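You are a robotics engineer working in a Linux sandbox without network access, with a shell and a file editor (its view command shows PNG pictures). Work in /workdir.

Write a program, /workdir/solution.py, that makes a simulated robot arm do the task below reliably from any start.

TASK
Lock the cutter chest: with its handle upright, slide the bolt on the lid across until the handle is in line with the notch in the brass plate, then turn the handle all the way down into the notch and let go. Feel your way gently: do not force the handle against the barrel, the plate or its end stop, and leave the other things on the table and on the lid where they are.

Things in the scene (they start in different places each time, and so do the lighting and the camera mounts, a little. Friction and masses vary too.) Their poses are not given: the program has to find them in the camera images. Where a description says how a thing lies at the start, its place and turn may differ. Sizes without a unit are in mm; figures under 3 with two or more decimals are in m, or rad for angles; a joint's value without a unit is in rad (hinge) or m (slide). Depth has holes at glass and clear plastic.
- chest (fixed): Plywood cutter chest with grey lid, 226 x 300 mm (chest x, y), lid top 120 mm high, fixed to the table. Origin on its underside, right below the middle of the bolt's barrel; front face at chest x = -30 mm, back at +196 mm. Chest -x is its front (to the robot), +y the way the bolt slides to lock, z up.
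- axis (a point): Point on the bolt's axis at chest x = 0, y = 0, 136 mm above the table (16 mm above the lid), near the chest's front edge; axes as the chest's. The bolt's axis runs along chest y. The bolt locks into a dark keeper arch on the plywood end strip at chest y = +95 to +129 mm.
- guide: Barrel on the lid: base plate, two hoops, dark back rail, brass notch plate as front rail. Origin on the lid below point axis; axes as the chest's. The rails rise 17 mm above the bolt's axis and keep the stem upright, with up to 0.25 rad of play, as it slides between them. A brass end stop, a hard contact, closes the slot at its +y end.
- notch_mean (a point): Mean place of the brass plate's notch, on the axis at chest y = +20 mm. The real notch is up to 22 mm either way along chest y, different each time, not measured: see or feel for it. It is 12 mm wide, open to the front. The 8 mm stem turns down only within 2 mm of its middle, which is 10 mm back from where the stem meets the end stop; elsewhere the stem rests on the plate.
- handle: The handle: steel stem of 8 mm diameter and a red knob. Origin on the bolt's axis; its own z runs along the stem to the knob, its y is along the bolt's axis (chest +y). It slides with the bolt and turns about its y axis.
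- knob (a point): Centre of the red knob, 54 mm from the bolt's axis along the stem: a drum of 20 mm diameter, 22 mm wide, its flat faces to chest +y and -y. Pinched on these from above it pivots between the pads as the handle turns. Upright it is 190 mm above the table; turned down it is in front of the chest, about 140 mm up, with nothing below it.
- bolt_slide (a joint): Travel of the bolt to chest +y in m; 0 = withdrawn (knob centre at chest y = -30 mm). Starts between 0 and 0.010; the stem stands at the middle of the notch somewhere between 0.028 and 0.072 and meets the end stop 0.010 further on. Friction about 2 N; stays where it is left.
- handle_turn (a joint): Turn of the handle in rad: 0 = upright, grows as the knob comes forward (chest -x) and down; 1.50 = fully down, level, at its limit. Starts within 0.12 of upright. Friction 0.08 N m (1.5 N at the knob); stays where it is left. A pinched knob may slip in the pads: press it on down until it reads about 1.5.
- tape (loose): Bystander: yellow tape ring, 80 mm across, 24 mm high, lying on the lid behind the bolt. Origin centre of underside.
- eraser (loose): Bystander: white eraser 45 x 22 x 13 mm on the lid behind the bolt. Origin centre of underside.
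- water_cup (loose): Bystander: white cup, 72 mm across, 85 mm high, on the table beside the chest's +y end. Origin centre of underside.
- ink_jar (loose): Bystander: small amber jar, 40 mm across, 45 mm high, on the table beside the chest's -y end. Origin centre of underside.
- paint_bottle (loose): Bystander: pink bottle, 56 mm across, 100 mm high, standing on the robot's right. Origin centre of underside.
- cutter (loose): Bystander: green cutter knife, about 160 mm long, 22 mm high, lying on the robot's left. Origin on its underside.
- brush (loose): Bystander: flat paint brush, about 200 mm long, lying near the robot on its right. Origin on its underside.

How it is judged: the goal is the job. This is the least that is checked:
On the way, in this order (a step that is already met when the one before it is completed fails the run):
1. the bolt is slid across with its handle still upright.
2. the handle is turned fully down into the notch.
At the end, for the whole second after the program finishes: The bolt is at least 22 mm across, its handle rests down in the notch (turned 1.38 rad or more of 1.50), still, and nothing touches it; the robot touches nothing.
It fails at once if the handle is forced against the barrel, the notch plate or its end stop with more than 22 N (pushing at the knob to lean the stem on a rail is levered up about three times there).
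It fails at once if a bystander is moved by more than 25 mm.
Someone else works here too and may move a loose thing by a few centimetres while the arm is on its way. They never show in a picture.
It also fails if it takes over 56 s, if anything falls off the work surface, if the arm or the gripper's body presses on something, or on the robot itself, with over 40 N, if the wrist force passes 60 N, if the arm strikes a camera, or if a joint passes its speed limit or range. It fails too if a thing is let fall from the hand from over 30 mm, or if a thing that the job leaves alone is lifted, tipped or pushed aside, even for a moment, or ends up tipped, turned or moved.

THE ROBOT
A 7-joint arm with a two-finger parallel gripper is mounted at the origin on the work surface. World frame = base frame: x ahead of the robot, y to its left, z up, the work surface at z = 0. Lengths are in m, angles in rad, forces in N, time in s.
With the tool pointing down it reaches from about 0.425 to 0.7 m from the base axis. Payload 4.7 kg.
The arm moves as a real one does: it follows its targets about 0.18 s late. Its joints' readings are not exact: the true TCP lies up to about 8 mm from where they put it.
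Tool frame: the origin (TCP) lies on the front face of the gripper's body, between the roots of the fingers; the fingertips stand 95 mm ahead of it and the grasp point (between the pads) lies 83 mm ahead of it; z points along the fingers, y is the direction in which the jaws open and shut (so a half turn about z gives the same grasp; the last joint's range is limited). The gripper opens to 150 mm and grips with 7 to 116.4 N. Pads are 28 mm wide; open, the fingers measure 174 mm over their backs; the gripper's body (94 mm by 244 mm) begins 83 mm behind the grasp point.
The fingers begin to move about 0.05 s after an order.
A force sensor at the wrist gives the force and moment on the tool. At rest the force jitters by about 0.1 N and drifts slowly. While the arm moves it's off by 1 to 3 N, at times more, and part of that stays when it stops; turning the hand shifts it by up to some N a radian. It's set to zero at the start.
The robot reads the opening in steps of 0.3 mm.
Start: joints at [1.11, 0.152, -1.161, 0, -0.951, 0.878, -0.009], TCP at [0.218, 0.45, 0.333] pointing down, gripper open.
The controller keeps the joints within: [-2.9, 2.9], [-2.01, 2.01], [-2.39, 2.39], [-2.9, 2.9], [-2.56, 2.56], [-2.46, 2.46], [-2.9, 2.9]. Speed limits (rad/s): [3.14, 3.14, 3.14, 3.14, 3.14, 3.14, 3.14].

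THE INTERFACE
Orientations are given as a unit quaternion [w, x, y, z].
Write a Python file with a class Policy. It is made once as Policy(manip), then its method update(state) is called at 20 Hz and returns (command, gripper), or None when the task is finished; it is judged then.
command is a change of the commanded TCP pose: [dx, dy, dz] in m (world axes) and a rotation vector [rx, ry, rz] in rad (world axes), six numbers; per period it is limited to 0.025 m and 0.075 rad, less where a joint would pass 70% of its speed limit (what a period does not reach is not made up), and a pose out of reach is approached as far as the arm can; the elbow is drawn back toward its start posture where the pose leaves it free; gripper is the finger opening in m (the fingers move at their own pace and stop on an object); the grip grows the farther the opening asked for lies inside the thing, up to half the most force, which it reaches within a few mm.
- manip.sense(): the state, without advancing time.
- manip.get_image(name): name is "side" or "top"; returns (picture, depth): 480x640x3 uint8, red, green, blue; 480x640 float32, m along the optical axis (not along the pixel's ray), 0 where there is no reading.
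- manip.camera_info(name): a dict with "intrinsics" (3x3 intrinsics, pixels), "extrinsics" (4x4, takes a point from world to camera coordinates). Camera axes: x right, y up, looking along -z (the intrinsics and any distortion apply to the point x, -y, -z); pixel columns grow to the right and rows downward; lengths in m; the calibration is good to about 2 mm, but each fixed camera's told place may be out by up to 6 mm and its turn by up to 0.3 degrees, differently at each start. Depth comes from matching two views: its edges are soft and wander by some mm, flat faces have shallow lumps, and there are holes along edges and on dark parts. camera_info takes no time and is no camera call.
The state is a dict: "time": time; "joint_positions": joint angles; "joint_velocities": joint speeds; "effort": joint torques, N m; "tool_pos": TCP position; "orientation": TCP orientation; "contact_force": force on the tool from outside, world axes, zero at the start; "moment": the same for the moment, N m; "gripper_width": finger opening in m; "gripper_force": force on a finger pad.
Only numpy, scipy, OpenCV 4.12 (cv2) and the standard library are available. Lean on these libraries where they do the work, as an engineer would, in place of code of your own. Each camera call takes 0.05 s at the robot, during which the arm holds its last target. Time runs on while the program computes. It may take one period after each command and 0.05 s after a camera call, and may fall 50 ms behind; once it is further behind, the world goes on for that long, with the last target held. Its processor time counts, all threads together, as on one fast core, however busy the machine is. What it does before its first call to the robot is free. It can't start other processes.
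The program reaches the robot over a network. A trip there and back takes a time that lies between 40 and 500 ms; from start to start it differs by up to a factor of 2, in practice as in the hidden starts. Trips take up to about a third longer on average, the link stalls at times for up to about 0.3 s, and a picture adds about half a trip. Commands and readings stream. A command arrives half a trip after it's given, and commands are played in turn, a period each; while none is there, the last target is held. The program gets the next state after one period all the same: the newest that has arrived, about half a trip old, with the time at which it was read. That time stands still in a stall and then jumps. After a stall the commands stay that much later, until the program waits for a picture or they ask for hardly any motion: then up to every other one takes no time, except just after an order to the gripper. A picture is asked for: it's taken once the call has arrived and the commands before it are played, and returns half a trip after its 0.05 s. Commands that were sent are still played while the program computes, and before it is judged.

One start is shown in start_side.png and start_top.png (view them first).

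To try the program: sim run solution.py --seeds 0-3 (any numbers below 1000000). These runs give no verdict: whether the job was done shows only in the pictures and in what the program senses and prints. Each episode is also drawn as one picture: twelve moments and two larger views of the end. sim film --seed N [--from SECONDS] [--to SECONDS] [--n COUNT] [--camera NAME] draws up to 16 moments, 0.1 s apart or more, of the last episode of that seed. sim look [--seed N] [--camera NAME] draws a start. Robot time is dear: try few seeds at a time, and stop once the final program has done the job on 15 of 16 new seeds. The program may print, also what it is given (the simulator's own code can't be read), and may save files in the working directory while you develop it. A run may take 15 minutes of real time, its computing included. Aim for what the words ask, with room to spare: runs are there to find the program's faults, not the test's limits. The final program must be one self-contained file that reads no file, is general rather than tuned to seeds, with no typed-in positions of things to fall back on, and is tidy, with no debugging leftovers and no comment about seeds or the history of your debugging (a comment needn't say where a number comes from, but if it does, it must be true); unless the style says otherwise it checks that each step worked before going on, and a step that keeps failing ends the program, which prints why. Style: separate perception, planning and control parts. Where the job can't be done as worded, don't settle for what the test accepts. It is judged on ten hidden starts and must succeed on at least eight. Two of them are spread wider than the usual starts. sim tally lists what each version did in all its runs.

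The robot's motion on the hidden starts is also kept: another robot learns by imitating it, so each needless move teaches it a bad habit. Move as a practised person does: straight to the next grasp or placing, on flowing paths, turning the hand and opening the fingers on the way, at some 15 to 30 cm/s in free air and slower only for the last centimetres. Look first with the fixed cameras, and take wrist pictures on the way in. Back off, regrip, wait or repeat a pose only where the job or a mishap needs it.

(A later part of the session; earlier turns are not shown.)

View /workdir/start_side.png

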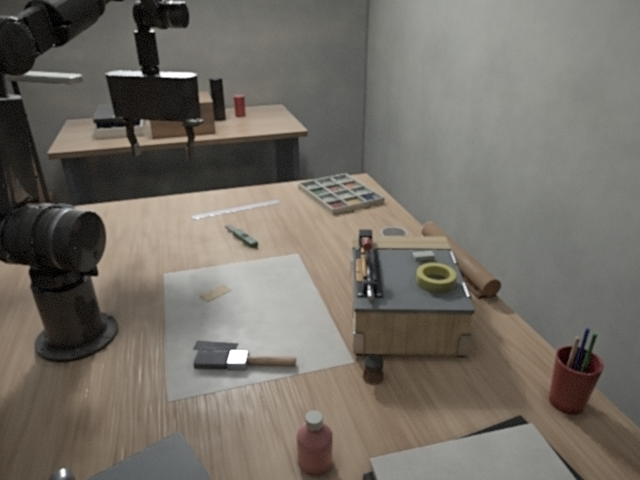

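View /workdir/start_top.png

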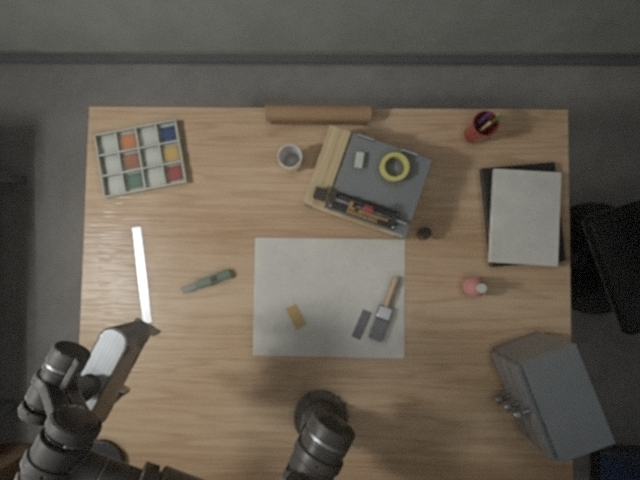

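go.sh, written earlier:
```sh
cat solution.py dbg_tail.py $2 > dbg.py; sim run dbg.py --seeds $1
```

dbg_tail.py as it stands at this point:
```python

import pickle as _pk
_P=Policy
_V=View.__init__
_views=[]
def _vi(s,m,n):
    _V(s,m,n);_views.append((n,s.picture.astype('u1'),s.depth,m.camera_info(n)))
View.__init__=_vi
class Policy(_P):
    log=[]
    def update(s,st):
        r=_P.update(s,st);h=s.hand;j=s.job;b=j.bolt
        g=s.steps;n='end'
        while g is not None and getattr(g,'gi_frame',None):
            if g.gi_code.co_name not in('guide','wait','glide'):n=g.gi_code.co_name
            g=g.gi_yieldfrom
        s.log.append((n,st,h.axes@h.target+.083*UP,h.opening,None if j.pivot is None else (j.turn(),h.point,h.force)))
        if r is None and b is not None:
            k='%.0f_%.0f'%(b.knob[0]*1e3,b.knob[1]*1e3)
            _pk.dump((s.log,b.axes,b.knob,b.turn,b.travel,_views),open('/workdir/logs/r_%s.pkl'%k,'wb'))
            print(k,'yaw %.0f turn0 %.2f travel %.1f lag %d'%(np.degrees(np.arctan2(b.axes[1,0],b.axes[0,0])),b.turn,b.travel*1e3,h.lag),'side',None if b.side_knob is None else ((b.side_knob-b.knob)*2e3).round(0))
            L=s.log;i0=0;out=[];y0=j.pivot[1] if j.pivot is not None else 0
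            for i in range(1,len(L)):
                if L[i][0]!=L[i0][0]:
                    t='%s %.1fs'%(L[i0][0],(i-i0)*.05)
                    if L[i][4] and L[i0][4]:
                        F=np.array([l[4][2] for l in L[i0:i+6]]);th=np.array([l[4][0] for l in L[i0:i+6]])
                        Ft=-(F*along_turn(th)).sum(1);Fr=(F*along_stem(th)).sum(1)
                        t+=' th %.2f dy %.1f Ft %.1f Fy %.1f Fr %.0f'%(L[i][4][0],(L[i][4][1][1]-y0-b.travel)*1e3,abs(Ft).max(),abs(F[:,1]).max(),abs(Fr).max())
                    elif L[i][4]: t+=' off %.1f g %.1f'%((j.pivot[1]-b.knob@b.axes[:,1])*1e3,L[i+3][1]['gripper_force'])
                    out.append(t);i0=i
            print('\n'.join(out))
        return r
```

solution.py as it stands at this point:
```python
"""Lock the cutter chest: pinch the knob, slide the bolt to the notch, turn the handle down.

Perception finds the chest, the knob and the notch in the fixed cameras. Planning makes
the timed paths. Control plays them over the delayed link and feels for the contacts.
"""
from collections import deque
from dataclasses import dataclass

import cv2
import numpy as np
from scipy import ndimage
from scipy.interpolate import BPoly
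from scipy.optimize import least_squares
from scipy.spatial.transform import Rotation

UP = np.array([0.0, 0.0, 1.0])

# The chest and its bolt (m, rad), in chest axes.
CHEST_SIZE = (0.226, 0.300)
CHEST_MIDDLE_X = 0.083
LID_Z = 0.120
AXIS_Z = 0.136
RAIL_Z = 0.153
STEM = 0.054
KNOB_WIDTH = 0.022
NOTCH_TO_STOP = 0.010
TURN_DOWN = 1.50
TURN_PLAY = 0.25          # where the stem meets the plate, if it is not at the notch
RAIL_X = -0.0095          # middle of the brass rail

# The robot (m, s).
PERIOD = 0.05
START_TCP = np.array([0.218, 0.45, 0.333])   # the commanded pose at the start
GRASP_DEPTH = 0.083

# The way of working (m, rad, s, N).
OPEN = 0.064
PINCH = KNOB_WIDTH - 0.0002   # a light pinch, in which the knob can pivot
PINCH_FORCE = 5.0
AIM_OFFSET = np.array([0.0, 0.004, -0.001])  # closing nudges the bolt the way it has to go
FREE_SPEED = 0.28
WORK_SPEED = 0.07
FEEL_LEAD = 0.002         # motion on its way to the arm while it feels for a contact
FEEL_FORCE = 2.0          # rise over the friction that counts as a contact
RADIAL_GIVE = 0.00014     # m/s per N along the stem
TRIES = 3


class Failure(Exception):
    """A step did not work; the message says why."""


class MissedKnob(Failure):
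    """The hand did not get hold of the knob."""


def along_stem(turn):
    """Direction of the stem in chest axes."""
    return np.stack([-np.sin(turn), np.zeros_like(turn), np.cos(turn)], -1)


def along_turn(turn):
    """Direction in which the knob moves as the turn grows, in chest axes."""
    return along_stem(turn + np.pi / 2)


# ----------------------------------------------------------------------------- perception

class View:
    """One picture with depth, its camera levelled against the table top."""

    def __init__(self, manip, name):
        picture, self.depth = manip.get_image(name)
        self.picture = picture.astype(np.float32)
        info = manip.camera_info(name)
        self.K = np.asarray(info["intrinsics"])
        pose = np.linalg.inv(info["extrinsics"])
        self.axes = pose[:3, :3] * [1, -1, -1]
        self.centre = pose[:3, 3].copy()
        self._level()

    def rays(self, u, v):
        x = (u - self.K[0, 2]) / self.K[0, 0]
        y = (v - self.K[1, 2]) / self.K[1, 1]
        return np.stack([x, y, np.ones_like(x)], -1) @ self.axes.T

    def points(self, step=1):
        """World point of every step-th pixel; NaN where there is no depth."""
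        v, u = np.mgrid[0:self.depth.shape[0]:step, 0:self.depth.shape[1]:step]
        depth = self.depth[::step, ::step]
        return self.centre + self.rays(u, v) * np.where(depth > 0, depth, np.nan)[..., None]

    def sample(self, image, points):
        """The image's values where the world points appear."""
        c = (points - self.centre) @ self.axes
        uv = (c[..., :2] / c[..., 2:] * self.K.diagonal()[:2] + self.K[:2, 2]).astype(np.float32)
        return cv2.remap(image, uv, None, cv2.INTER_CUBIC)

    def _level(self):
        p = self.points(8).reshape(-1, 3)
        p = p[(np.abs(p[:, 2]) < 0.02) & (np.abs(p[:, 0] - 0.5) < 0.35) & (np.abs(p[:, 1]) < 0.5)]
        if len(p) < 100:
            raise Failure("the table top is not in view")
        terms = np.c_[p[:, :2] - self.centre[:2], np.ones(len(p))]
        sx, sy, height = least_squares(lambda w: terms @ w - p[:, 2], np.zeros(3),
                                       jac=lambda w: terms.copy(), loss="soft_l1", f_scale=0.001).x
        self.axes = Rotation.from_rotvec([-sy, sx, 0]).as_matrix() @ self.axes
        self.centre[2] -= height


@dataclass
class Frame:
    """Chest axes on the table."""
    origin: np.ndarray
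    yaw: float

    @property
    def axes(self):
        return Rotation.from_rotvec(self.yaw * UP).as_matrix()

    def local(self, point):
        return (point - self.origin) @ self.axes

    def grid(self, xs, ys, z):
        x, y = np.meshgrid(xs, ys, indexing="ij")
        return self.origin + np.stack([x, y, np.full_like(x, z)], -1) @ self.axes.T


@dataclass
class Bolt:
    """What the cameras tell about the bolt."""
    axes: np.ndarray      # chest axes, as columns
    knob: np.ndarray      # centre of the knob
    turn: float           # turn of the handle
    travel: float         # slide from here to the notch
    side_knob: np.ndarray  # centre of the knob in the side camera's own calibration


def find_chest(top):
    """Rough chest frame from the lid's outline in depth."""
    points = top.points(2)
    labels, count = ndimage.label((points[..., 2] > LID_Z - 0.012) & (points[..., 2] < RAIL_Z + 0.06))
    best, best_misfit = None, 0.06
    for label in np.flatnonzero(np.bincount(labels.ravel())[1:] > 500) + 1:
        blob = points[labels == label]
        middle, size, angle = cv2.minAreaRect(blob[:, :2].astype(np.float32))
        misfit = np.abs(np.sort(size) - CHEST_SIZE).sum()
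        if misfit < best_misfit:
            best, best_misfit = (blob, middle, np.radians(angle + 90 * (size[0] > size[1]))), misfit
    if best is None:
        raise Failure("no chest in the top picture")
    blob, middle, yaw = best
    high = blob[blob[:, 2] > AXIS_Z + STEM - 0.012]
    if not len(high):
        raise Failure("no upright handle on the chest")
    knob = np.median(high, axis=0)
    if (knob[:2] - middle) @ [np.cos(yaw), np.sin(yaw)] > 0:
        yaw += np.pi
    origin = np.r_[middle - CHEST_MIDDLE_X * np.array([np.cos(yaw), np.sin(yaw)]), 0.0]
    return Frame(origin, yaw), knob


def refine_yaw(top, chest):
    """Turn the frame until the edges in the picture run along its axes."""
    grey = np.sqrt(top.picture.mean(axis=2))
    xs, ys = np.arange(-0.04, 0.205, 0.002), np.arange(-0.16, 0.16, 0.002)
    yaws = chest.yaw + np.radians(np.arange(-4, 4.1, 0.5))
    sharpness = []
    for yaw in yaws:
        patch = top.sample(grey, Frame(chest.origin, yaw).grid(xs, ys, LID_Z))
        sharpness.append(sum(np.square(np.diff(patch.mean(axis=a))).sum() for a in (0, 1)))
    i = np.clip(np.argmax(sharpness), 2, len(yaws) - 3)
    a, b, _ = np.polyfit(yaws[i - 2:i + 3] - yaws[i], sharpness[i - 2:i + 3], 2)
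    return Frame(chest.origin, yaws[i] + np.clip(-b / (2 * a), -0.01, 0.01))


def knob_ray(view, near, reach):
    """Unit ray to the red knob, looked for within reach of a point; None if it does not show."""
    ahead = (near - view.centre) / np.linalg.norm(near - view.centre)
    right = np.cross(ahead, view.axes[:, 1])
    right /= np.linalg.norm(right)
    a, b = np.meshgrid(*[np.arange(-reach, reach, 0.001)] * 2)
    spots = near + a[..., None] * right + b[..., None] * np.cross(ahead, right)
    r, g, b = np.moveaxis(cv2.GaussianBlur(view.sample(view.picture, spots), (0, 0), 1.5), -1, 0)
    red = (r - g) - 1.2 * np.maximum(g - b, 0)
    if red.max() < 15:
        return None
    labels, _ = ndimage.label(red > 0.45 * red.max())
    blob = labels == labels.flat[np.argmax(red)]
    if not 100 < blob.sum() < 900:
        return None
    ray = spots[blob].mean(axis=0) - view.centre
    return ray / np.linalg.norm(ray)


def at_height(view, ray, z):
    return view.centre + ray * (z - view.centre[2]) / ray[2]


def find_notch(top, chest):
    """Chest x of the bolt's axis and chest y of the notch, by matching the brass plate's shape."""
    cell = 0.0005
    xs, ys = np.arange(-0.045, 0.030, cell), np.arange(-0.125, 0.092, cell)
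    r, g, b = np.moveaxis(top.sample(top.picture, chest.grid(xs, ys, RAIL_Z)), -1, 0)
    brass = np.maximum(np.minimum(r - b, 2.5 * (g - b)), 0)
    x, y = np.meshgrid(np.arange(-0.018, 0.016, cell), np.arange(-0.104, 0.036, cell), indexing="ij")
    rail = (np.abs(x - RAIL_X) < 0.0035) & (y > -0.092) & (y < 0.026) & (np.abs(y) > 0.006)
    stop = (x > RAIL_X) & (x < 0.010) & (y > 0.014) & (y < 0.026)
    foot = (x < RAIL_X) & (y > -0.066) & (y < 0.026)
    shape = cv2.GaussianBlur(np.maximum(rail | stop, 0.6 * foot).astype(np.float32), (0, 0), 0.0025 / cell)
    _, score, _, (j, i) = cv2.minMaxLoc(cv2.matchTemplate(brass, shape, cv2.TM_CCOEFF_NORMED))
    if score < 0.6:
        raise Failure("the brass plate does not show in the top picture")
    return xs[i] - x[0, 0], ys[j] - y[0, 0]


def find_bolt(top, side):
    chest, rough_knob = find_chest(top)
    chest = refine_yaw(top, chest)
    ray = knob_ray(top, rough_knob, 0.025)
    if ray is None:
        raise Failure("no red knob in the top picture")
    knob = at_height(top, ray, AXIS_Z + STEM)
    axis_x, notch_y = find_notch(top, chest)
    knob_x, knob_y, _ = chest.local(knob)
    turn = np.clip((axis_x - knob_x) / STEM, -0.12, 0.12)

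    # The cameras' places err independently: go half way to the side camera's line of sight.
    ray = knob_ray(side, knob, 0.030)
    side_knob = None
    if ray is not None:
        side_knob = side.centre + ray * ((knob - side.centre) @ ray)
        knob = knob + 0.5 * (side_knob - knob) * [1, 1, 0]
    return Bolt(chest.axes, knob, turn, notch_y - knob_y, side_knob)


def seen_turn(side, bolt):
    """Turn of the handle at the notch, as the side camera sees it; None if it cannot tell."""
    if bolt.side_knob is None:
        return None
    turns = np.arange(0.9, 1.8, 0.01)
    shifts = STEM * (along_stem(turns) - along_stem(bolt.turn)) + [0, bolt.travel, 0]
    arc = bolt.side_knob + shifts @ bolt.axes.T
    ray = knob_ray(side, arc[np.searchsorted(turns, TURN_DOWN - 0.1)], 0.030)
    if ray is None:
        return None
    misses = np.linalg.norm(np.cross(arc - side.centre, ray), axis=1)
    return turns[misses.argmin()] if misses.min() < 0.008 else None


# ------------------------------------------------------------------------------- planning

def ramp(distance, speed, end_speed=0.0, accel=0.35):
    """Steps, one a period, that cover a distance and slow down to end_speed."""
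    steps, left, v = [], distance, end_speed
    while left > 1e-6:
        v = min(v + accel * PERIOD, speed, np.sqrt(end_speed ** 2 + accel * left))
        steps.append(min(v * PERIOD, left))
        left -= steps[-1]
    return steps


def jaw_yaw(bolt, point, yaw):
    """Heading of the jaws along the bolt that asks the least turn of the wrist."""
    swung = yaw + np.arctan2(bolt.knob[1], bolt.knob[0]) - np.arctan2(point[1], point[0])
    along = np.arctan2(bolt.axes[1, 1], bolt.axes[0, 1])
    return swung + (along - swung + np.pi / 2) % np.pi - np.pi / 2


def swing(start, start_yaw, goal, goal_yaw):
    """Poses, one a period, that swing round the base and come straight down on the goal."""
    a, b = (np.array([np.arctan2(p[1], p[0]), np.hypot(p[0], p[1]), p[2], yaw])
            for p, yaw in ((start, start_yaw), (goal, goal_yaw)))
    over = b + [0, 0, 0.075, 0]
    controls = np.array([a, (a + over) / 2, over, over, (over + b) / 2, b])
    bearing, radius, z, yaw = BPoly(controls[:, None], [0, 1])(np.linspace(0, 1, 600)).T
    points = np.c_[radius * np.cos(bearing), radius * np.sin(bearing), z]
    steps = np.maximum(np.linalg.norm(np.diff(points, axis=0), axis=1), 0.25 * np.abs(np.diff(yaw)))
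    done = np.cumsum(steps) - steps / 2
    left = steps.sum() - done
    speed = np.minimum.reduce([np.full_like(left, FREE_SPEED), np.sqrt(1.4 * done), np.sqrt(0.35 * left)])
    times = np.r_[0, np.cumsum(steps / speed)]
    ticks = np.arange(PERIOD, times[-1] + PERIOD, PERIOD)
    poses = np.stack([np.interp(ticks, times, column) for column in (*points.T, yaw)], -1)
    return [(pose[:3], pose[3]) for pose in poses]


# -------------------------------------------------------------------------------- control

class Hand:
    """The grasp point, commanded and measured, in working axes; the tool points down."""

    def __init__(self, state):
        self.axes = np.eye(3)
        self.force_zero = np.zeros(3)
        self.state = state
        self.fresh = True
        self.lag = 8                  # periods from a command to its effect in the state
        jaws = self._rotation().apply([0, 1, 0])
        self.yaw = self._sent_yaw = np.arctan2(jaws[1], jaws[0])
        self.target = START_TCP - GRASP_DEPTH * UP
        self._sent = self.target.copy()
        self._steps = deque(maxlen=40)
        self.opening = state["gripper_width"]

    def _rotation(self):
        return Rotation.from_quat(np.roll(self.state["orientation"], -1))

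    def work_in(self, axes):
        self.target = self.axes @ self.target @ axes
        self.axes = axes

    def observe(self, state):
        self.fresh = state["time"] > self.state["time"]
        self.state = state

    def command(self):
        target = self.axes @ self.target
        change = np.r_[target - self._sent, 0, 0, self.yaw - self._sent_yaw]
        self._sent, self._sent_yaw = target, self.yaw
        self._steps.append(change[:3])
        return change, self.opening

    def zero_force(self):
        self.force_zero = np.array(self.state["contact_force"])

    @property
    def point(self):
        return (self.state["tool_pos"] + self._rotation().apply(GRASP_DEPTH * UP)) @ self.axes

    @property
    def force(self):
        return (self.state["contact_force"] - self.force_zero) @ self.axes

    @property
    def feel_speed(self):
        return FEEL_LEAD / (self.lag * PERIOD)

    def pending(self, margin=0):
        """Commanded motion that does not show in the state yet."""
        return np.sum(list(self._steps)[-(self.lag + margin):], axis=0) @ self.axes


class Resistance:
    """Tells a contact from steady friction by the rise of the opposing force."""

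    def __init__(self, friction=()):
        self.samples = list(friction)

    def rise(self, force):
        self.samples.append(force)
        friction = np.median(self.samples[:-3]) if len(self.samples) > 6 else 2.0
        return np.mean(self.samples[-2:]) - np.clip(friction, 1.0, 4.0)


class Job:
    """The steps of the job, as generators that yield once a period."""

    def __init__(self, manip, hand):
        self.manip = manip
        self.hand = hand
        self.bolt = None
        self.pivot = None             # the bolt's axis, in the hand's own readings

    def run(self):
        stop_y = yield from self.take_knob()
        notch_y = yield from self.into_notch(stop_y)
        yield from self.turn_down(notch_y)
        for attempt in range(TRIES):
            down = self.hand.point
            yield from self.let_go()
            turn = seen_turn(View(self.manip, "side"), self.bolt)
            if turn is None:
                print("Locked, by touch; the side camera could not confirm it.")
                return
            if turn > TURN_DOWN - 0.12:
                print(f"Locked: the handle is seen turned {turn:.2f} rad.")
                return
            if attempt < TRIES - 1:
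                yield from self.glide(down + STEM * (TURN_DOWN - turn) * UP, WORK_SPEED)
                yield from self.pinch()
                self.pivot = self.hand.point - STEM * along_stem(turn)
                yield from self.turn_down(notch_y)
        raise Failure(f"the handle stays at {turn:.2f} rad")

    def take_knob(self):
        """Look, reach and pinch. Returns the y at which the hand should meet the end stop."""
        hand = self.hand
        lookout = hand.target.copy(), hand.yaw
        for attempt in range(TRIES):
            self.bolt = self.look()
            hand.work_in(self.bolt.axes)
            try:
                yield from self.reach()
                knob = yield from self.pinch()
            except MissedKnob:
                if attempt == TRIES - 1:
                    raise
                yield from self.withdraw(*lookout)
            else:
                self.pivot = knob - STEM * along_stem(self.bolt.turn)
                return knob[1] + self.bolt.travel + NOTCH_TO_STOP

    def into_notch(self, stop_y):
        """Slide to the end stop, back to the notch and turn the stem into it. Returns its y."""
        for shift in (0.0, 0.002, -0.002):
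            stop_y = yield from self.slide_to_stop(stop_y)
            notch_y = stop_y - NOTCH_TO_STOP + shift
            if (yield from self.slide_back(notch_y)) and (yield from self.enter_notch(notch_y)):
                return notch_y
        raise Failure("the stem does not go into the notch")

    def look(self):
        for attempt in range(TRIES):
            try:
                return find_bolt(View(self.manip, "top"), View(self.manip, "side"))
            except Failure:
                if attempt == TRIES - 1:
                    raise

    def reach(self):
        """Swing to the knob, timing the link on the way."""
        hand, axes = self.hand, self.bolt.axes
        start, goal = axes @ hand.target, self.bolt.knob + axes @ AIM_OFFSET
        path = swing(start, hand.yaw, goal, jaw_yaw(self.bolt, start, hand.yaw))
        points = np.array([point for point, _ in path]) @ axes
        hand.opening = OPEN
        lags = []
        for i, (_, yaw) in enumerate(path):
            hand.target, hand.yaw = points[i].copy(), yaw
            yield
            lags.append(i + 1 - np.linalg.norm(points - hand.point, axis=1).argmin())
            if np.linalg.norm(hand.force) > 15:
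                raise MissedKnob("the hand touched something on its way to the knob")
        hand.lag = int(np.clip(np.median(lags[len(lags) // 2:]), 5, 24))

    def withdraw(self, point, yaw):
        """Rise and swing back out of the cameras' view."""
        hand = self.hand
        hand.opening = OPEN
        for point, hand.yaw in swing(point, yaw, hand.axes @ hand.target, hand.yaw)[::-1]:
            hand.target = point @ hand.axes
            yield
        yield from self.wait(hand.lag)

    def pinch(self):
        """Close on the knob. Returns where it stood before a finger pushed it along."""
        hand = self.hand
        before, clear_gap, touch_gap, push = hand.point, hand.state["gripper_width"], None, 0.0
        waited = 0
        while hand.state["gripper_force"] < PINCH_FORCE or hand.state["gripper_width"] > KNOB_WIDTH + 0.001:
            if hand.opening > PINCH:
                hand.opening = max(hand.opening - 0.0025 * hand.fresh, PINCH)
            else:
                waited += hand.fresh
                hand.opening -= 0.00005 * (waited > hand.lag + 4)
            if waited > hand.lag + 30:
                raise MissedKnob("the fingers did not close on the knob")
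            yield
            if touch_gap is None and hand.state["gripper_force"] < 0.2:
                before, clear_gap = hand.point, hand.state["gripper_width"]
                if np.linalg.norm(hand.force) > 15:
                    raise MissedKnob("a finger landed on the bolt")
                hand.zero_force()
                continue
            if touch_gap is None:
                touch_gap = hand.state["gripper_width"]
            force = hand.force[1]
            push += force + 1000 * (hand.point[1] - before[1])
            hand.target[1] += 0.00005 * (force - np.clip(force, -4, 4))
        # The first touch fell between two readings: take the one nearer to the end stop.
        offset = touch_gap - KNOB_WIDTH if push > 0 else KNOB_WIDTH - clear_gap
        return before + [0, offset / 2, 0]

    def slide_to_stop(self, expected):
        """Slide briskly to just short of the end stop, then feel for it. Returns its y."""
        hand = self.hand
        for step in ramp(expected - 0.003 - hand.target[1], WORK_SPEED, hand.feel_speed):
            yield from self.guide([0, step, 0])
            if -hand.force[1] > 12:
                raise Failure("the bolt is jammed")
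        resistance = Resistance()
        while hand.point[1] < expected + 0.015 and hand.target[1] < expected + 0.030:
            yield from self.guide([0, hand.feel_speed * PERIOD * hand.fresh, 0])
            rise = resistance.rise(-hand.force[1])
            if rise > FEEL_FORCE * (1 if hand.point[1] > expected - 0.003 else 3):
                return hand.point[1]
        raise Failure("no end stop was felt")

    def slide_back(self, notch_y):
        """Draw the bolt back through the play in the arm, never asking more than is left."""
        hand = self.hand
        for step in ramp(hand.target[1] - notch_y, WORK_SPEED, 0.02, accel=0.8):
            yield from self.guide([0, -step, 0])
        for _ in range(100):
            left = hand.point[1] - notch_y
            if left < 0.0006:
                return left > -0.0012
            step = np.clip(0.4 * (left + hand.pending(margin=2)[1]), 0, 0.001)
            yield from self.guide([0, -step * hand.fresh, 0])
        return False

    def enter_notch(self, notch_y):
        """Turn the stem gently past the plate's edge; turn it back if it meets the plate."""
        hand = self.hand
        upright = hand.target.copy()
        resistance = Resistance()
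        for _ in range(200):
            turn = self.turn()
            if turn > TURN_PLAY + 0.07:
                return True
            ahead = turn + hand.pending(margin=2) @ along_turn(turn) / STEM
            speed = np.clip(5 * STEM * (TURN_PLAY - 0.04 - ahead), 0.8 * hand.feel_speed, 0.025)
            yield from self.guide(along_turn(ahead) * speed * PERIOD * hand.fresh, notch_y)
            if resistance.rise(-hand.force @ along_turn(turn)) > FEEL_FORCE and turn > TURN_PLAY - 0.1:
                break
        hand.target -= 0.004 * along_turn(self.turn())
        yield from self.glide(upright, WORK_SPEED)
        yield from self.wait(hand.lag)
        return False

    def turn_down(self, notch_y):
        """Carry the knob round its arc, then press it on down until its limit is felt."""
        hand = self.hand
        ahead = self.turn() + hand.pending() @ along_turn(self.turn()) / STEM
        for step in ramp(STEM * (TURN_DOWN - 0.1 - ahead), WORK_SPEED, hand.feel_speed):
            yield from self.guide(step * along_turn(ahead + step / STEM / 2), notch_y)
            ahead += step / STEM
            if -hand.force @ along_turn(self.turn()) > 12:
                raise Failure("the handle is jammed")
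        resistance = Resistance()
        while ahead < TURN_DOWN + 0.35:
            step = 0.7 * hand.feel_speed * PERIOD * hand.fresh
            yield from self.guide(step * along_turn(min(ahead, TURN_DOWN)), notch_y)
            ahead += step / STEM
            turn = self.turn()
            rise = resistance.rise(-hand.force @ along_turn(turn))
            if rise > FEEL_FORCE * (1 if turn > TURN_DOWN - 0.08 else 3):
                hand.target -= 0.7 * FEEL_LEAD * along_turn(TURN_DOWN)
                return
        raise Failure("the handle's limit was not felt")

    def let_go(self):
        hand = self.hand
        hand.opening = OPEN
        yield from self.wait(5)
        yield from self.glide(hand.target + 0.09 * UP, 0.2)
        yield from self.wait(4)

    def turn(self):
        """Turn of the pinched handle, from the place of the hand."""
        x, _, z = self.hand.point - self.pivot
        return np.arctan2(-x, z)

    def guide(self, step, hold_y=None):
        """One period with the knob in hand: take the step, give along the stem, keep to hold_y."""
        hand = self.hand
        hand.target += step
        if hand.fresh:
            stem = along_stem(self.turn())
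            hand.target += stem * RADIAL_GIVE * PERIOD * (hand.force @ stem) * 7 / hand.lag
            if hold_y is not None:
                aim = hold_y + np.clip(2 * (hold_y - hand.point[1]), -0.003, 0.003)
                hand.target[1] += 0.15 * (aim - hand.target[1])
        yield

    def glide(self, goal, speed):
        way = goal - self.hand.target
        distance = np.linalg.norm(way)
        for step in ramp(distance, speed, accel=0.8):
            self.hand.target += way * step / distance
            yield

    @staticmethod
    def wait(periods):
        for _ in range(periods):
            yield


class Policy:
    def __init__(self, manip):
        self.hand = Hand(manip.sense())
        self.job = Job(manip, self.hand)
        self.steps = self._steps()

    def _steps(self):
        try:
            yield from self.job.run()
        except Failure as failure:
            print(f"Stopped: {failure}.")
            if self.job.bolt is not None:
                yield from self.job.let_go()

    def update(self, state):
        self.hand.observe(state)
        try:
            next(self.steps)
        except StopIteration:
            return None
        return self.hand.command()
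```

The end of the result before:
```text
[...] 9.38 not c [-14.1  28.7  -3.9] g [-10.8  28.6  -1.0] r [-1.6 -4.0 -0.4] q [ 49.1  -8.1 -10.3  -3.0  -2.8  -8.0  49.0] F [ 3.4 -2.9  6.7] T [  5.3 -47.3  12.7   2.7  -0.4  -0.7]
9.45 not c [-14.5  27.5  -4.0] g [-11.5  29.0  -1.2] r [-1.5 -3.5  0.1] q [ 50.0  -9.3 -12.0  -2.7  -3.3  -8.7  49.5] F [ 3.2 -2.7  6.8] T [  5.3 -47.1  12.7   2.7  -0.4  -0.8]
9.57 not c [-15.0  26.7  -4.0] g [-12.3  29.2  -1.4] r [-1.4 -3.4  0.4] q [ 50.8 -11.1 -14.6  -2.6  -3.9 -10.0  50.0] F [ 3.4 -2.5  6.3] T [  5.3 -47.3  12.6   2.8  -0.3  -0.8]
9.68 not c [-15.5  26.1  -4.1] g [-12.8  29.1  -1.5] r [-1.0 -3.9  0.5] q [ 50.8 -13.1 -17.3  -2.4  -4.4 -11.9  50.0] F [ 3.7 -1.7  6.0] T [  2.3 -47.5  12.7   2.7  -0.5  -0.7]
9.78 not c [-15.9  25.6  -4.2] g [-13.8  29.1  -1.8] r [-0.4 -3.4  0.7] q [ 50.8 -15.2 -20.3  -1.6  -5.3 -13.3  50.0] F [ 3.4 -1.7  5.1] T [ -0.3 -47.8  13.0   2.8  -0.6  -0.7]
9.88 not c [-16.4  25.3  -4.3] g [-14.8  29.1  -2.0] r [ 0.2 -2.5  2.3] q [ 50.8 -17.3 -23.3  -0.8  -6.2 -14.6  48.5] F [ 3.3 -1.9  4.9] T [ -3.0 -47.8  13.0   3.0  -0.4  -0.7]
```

```bash
cd /workdir; python - <<'E'
s=open('solution.py').read()
s=s.replace('''PINCH_FORCE = 5.0
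''','''PINCH_FORCE = 5.0
SLACK = 0.0006            # room left round the knob while sliding, so the arm cannot lean on it
''')
s=s.replace('''        hand = self.hand
        for step in ramp(expected - 0.003''','''        hand = self.hand
        hand.opening = self.grip + 0.0002 + SLACK
        for step in ramp(expected - 0.003''')
s=s.replace('''                return hand.point[1]
''','''                return hand.point[1] - SLACK / 2
''')
s=s.replace('''        # The first touch fell''','''        self.grip = hand.opening
        # The first touch fell''')
a=s.index('        for step in ramp(hand.target[1] - notch_y');b=s.index('    def enter_notch')
s=s[:a]+'''        goal = notch_y - SLACK / 2
        for step in ramp(hand.target[1] - goal, WORK_SPEED, accel=0.8):
            yield from self.guide([0, -step, 0])
        for _ in range(50):
            yield
        return abs(hand.point[1] - goal) < 0.0012

'''+s[b:]
s=s.replace('''        upright = hand.target.copy()
''','''        hand.opening = self.grip
        upright = hand.target.copy()
''')
s=s.replace("np.clip(2 * (hold_y - hand.point[1]), -0.003, 0.003)","0")
open('solution.py','w').write(s)
E
sh go.sh 0-1;  python plot.py logs/r_525_53.pkl 55; cp pics/plot.png pics/plot1.png;python plot.py logs/r_575_-48.pkl 65
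```

View /workdir/pics/plot.png

View /workdir/pics/plot1.png

```text
seed 0: ran (18.17 s)
  peaks (forces smoothed over 0.04 s; joint_speed as a share of its limit): {'wrist_N': 9.87, 'joint_speed': 0.17}
  printed:
    Locked: the handle is seen turned 1.53 rad.
    575_-48 yaw -24 turn0 0.01 travel 25.9 lag 7 side [-2.  1.  2.]
    reach 3.5s
    pinch 1.2s off -0.1 g 8.4
    slide_to_stop 2.0s th 0.02 dy 12.0 Ft 1.9 Fy 8.4 Fr 3
    slide_back 2.8s th 0.01 dy 0.8 Ft 2.7 Fy 8.4 Fr 3
    enter_notch 2.7s th 0.32 dy -0.0 Ft 4.1 Fy 3.0 Fr 4
    turn_down 3.1s th 1.50 dy 2.9 Ft 7.5 Fy 3.2 Fr 6
    let_go 1.2s th 0.56 dy 1.5 Ft 7.5 Fy 3.2 Fr 6
seed 1: ran (20.82 s)
  peaks (forces smoothed over 0.04 s; joint_speed as a share of its limit): {'wrist_N': 12.5, 'joint_speed': 0.17}
  printed:
    Locked: the handle is seen turned 1.45 rad.
    525_53 yaw 36 turn0 0.02 travel 47.4 lag 6 side [ 5. -3. -8.]
    reach 3.0s
    pinch 1.1s off 5.0 g 1.6
    slide_to_stop 2.0s th 0.02 dy 10.7 Ft 2.4 Fy 6.3 Fr 3
    slide_back 2.8s th 0.01 dy -0.9 Ft 2.4 Fy 5.6 Fr 2
    enter_notch 1.5s th 0.27 dy -1.2 Ft 4.0 Fy 3.0 Fr 7
    slide_to_stop 1.2s th -0.01 dy 10.7 Ft 2.5 Fy 4.8 Fr 7
    slide_back 2.8s th 0.01 dy 1.3 Ft 2.0 Fy 4.8 Fr 3
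    enter_notch 2.0s th 0.32 dy 1.3 Ft 3.4 Fy 2.8 Fr 8
    turn_down 1.7s th 1.41 dy 1.8 Ft 12.7 Fy 3.0 Fr 5
    let_go 1.2s th 0.51 dy 1.9 Ft 12.7 Fy 2.7 Fr 4
seed 0 drawn, picture: /workdir/pics/film_12_0.png
seed 1 drawn, picture: /workdir/pics/film_12_1.png
2 run
```

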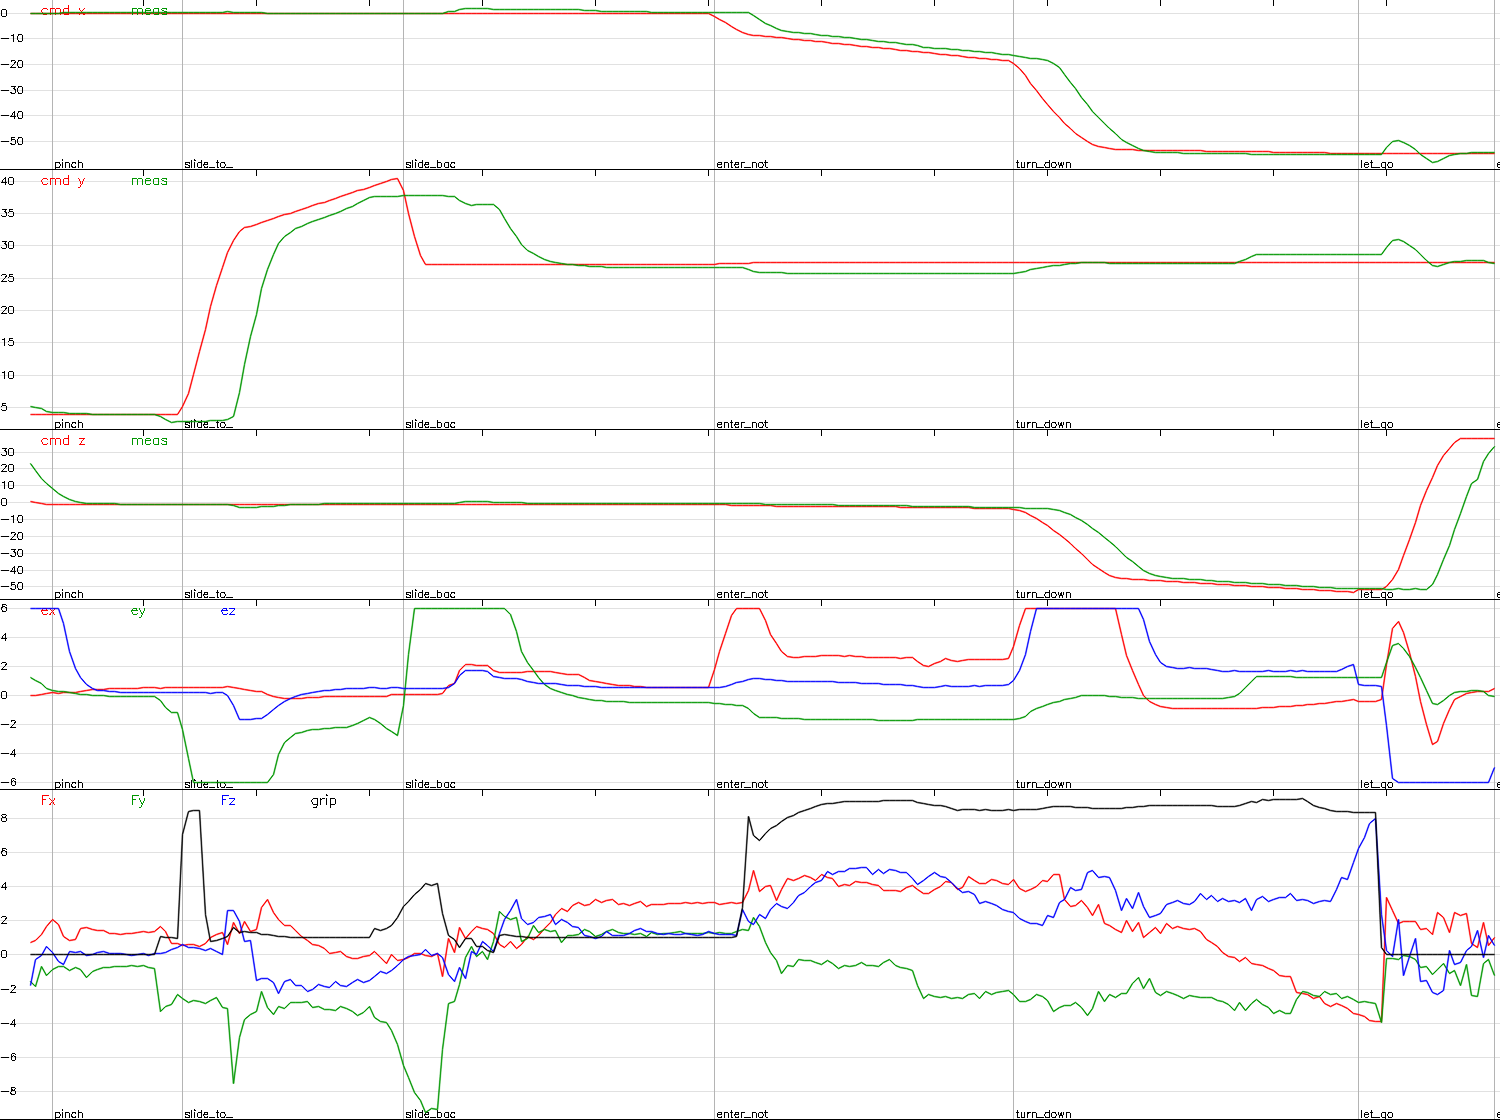

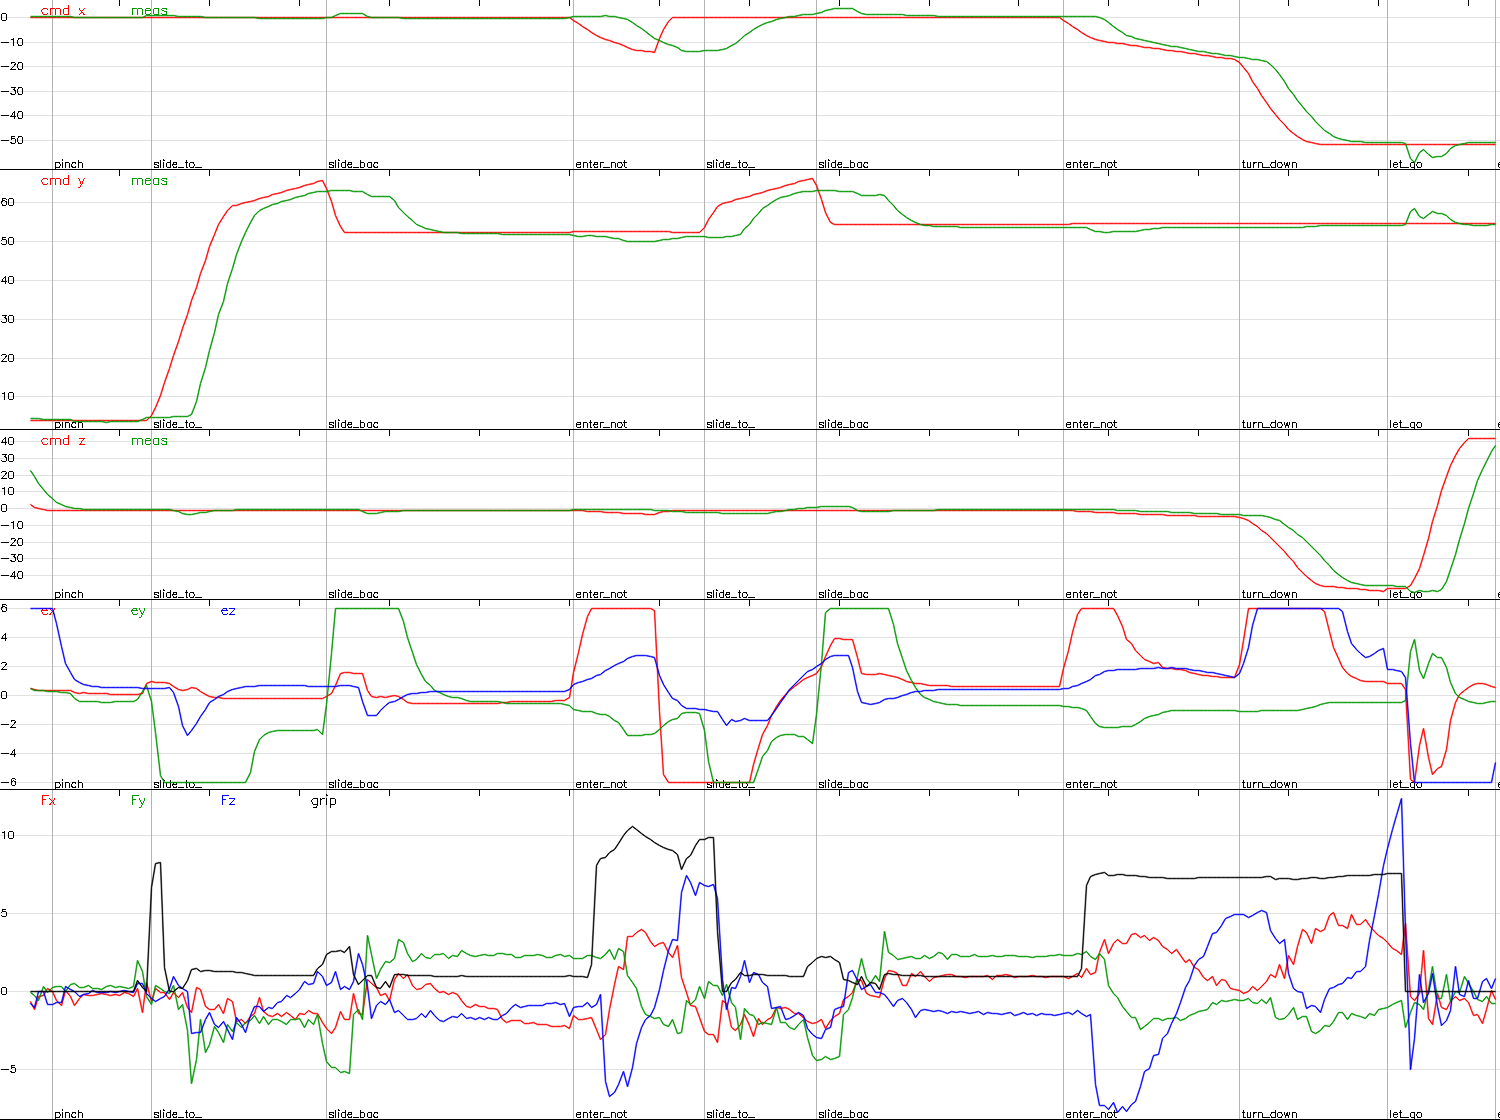

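```bash
cd /workdir; python - <<'E'
s=open('solution.py').read()
def cut(a,b,new):
    global s
    i=s.index(a);j=s.index(b,i);s=s[:i]+new+s[j:]
def rep(a,b):
    global s
    assert a in s,a
    s=s.replace(a,b)
rep("from collections import deque\n","")
rep("        self._steps = deque(maxlen=40)\n","")
rep("        self._steps.append(change[:3])\n","")
cut("\n    def pending(","class Job:",'''

class Feeler:
    """Tells a contact from friction: the opposing force rises and the hand falls behind."""

    def __init__(self, hand, speed):
        self.hand = hand
        self.speed = speed
        self.times, self.points, self.forces = [], [], []

    def step(self):
        """Length of the next step; none while the link is stalled."""
        return self.speed * PERIOD * self.hand.fresh

    def blocked(self, direction, due):
        """Whether the hand is held up; a contact that is not yet due has to be firmer."""
        if not self.hand.fresh:
            return False
        self.times.append(self.hand.state["time"])
        self.points.append(self.hand.point)
        self.forces.append(-self.hand.force @ direction)
        if len(self.times) < 3:
            return False
        friction = np.median(self.forces[-20:-3]) if len(self.forces) > 6 else 2.5
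        rise = np.mean(self.forces[-2:]) - np.clip(friction, 1.0, 4.0)
        speed = (self.points[-1] - self.points[-3]) @ direction / (self.times[-1] - self.times[-3])
        return rise > 3 * FEEL_FORCE or (due and rise > FEEL_FORCE and speed < 0.6 * self.speed)


''')
rep("        self.pivot = None  ","        self.grip = PINCH             # the opening that pinches the knob\n        self.pivot = None  ")
cut("    def slide_to_stop","    def glide",'''    def slide_to_stop(self, expected):
        """Slide briskly to just short of the end stop, then feel for it. Returns the knob's y."""
        hand = self.hand
        hand.opening = self.grip + SQUEEZE + SLACK
        feeler = Feeler(hand, hand.feel_speed)
        for step in ramp(expected - 0.003 - hand.target[1], WORK_SPEED, feeler.speed):
            hand.target[1] += step
            yield
            if -hand.force[1] > JAM_FORCE:
                raise Failure("the bolt is jammed")
        while hand.target[1] < expected + 0.025:
            hand.target[1] += feeler.step()
            yield
            if feeler.blocked(ALONG_BOLT, due=hand.point[1] > expected - 0.004):
                return hand.point[1] - SLACK / 2
        raise Failure("no end stop was felt")

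    def slide_back(self, notch_y):
        """Draw the bolt back to the notch, giving the arm time to take up its play."""
        hand = self.hand
        goal = notch_y - SLACK / 2 + PLAY_RELIEF / 2
        yield from self.glide(hand.target + (goal - hand.target[1]) * ALONG_BOLT, WORK_SPEED)
        for waited in range(100):
            left = hand.point[1] - goal
            if left < 0.0005:
                return left > -0.002
            if waited > hand.lag + 25 and hand.fresh:
                hand.target[1] -= min(0.1 * left, 0.0001)
            yield
        return False

    def enter_notch(self, notch_y):
        """Turn the stem gently past the plate's edge; turn it back if it meets the plate."""
        hand = self.hand
        hand.opening = self.grip
        upright = hand.target.copy()
        feeler = Feeler(hand, 0.8 * hand.feel_speed)
        for step in ramp(STEM * (TURN_PLAY - 0.07 - self.turn(hand.target)), 0.02, feeler.speed):
            yield from self.carry(step, notch_y + PLAY_RELIEF)
        while self.turn(hand.target) < TURN_PLAY + 0.35:
            yield from self.carry(feeler.step(), notch_y + PLAY_RELIEF)
            turn = self.turn(hand.point)
            if feeler.blocked(along_turn(turn), due=turn > TURN_PLAY - 0.08):
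                break
            if turn > TURN_PLAY + 0.06:
                return True
        hand.target -= 2 * FEEL_LEAD * along_turn(TURN_PLAY)
        yield from self.glide(upright, WORK_SPEED)
        yield from self.wait(hand.lag + 20)
        return False

    def turn_down(self, notch_y):
        """Carry the knob round its arc, then press it on down until its limit is felt."""
        hand = self.hand
        feeler = Feeler(hand, 0.7 * hand.feel_speed)
        for step in ramp(STEM * (TURN_DOWN - 0.1 - self.turn(hand.target)), WORK_SPEED, feeler.speed):
            yield from self.carry(step, notch_y)
            if -hand.force @ along_turn(self.turn(hand.point)) > JAM_FORCE:
                raise Failure("the handle is jammed")
        while self.turn(hand.target) < TURN_DOWN + 0.3:
            yield from self.carry(feeler.step(), notch_y)
            turn = self.turn(hand.point)
            if feeler.blocked(along_turn(turn), due=turn > TURN_DOWN - 0.12):
                hand.target -= 0.7 * FEEL_LEAD * along_turn(TURN_DOWN)
                return
        raise Failure("the handle's limit was not felt")

    def let_go(self):
        self.hand.opening = OPEN
        yield from self.wait(3)
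        yield from self.glide(self.hand.target + 0.09 * UP, 0.2)

    def turn(self, point):
        """Turn of the handle with the pinching hand at a point."""
        x, _, z = point - self.pivot
        return np.arctan2(-x, z)

    def carry(self, step, y):
        """One period of turning: step along the arc, give along the stem, ease over to y."""
        hand = self.hand
        hand.target += step * along_turn(min(self.turn(hand.target) + step / STEM / 2, TURN_DOWN))
        hand.target[1] += 0.3 * (y - hand.target[1])
        if hand.fresh:
            stem = along_stem(self.turn(hand.point))
            hand.target += stem * (hand.force @ stem) * RADIAL_GIVE / hand.lag
        yield

''')
cut("PINCH = ","FREE_SPEED",'''SQUEEZE = 0.0002          # a light pinch, in which the knob can pivot
PINCH = KNOB_WIDTH - SQUEEZE
PINCH_FORCE = 5.0
SLACK = 0.0006            # room round the knob while sliding, so the arm cannot lean on it
PLAY_RELIEF = 0.0015      # the arm's play draws the bolt back a little as the turn begins
AIM_OFFSET = np.array([0.0, 0.004, -0.001])  # closing nudges the bolt the way it has to go
''')
cut("RADIAL_GIVE =","TRIES =",'''JAM_FORCE = 14.0
RADIAL_GIVE = 0.00006     # yield along the stem, per N and per lag of the link
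''')
rep("UP = np.array([0.0, 0.0, 1.0])\n","UP = np.array([0.0, 0.0, 1.0])\nALONG_BOLT = np.array([0.0, 1.0, 0.0])\n")
open('solution.py','w').write(s)
E
sed -i "s/j.turn()/j.turn(h.point)/; s/'guide'/'carry'/" dbg_tail.py
sed -i "s/                    elif L\[i\]\[4\]/                        if L[i0][0]=='slide_to_stop': y0=L[i][4][1][1]-.0103-b.travel\n&/" dbg_tail.py
sed -i "s/^                    elif L\[i\]\[4\]/                        if L[i0][0]=='enter_notch': t+=' gate '+str([round(float(l[4][1][1]-y0-b.travel)*1e3,1) for l in L[i0:i] if l[4][0]>.2][::5])\n&/" dbg_tail.py
sh go.sh 0-4
```

```text
seed 0: ran (16.37 s)
  peaks (forces smoothed over 0.04 s; joint_speed as a share of its limit): {'wrist_N': 9.43, 'joint_speed': 0.17}
  printed:
    Locked: the handle is seen turned 1.54 rad.
    575_-48 yaw -24 turn0 0.01 travel 25.9 lag 7 side [-2.  1.  2.]
    reach 3.5s
    pinch 1.2s off -0.1 g 8.4
    slide_to_stop 2.0s th 0.02 dy 12.0 Ft 1.8 Fy 8.3 Fr 3
    slide_back 1.4s th -0.00 dy 0.9 Ft 2.4 Fy 8.3 Fr 3
    enter_notch 2.6s th 0.32 dy -0.6 Ft 4.3 Fy 2.8 Fr 5 gate [-1.2, -1.3, -1.3, -1.2, -1.2]
    turn_down 3.1s th 1.49 dy 0.2 Ft 8.2 Fy 2.6 Fr 5
    let_go 0.9s th 0.70 dy 0.5 Ft 8.2 Fy 1.6 Fr 5
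seed 1: ran (14.97 s)
  peaks (forces smoothed over 0.04 s; joint_speed as a share of its limit): {'wrist_N': 9.35, 'joint_speed': 0.17}
  printed:
    Locked: the handle is seen turned 1.47 rad.
    525_53 yaw 36 turn0 0.02 travel 47.4 lag 6 side [ 5. -3. -8.]
    reach 3.0s
    pinch 1.1s off 5.0 g 1.6
    slide_to_stop 2.0s th 0.02 dy 10.7 Ft 2.3 Fy 6.6 Fr 3
    slide_back 1.2s th 0.02 dy 0.8 Ft 2.3 Fy 6.6 Fr 2
    enter_notch 1.8s th 0.32 dy -0.2 Ft 3.9 Fy 2.8 Fr 7 gate [-0.4, -0.2, -0.2]
    turn_down 3.2s th 1.56 dy -0.3 Ft 7.5 Fy 2.3 Fr 7
    let_go 0.9s th 0.67 dy 0.9 Ft 7.5 Fy 2.6 Fr 7
seed 2: ran (15.3 s)
  peaks (forces smoothed over 0.04 s; joint_speed as a share of its limit): {'wrist_N': 9.84, 'joint_speed': 0.17}
  printed:
    Locked: the handle is seen turned 1.47 rad.
    569_5 yaw -1 turn0 0.01 travel 49.9 lag 6 side [-4.  1. -3.]
    reach 3.2s
    pinch 1.1s off 3.2 g 2.0
    slide_to_stop 1.9s th 0.03 dy 10.2 Ft 2.1 Fy 8.5 Fr 3
    slide_back 1.2s th -0.01 dy 0.8 Ft 2.3 Fy 8.5 Fr 3
    enter_notch 2.2s th 0.31 dy -0.3 Ft 4.4 Fy 2.5 Fr 4 gate [-0.3, -0.3, -0.3, -0.3, -0.3]
    turn_down 2.8s th 1.51 dy -0.2 Ft 9.0 Fy 2.8 Fr 4
    let_go 0.9s th 0.65 dy 1.2 Ft 9.0 Fy 2.4 Fr 4
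seed 3: ran (16.64 s)
  peaks (forces smoothed over 0.04 s; joint_speed as a share of its limit): {'wrist_N': 10.4, 'joint_speed': 0.18}
  printed:
    Locked: the handle is seen turned 1.49 rad.
    519_-18 yaw 17 turn0 -0.07 travel 48.4 lag 7 side [-3.  2.  5.]
    reach 3.2s
    pinch 1.1s off 4.0 g 9.0
    slide_to_stop 1.9s th -0.07 dy 9.7 Ft 1.3 Fy 7.9 Fr 4
    slide_back 1.2s th -0.06 dy 0.7 Ft 1.3 Fy 7.9 Fr 3
    enter_notch 2.6s th 0.31 dy -0.0 Ft 4.5 Fy 2.5 Fr 10 gate [0.0, 0.0, 0.0, 0.0, -0.0]
    turn_down 3.7s th 1.56 dy -0.4 Ft 8.9 Fy 1.8 Fr 6
    let_go 0.9s th 0.73 dy -0.3 Ft 8.9 Fy 1.1 Fr 6
seed 4: ran (17.26 s)
  peaks (forces smoothed over 0.04 s; joint_speed as a share of its limit): {'wrist_N': 10.47, 'joint_speed': 0.18}
  printed:
    Locked: the handle is seen turned 1.50 rad.
    575_-14 yaw 1 turn0 -0.05 travel 64.8 lag 7 side [-1. -1. -4.]
    reach 3.4s
    pinch 1.4s off 4.7 g 11.5
    slide_to_stop 2.1s th -0.03 dy 9.0 Ft 2.5 Fy 9.2 Fr 4
    slide_back 1.3s th -0.05 dy 0.9 Ft 2.1 Fy 9.6 Fr 2
    enter_notch 2.6s th 0.31 dy -0.2 Ft 6.1 Fy 2.4 Fr 5 gate [-0.1, -0.2, -0.2]
    turn_down 3.7s th 1.54 dy -0.4 Ft 8.9 Fy 2.4 Fr 6
    let_go 0.9s th 0.71 dy -0.0 Ft 8.9 Fy 2.3 Fr 6
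seed 0 drawn, picture: /workdir/pics/film_17_0.png
seed 1 drawn, picture: /workdir/pics/film_17_1.png
seed 2 drawn, picture: /workdir/pics/film_17_2.png
seed 3 drawn, picture: /workdir/pics/film_17_3.png
seed 4 drawn, picture: /workdir/pics/film_17_4.png
5 run
```

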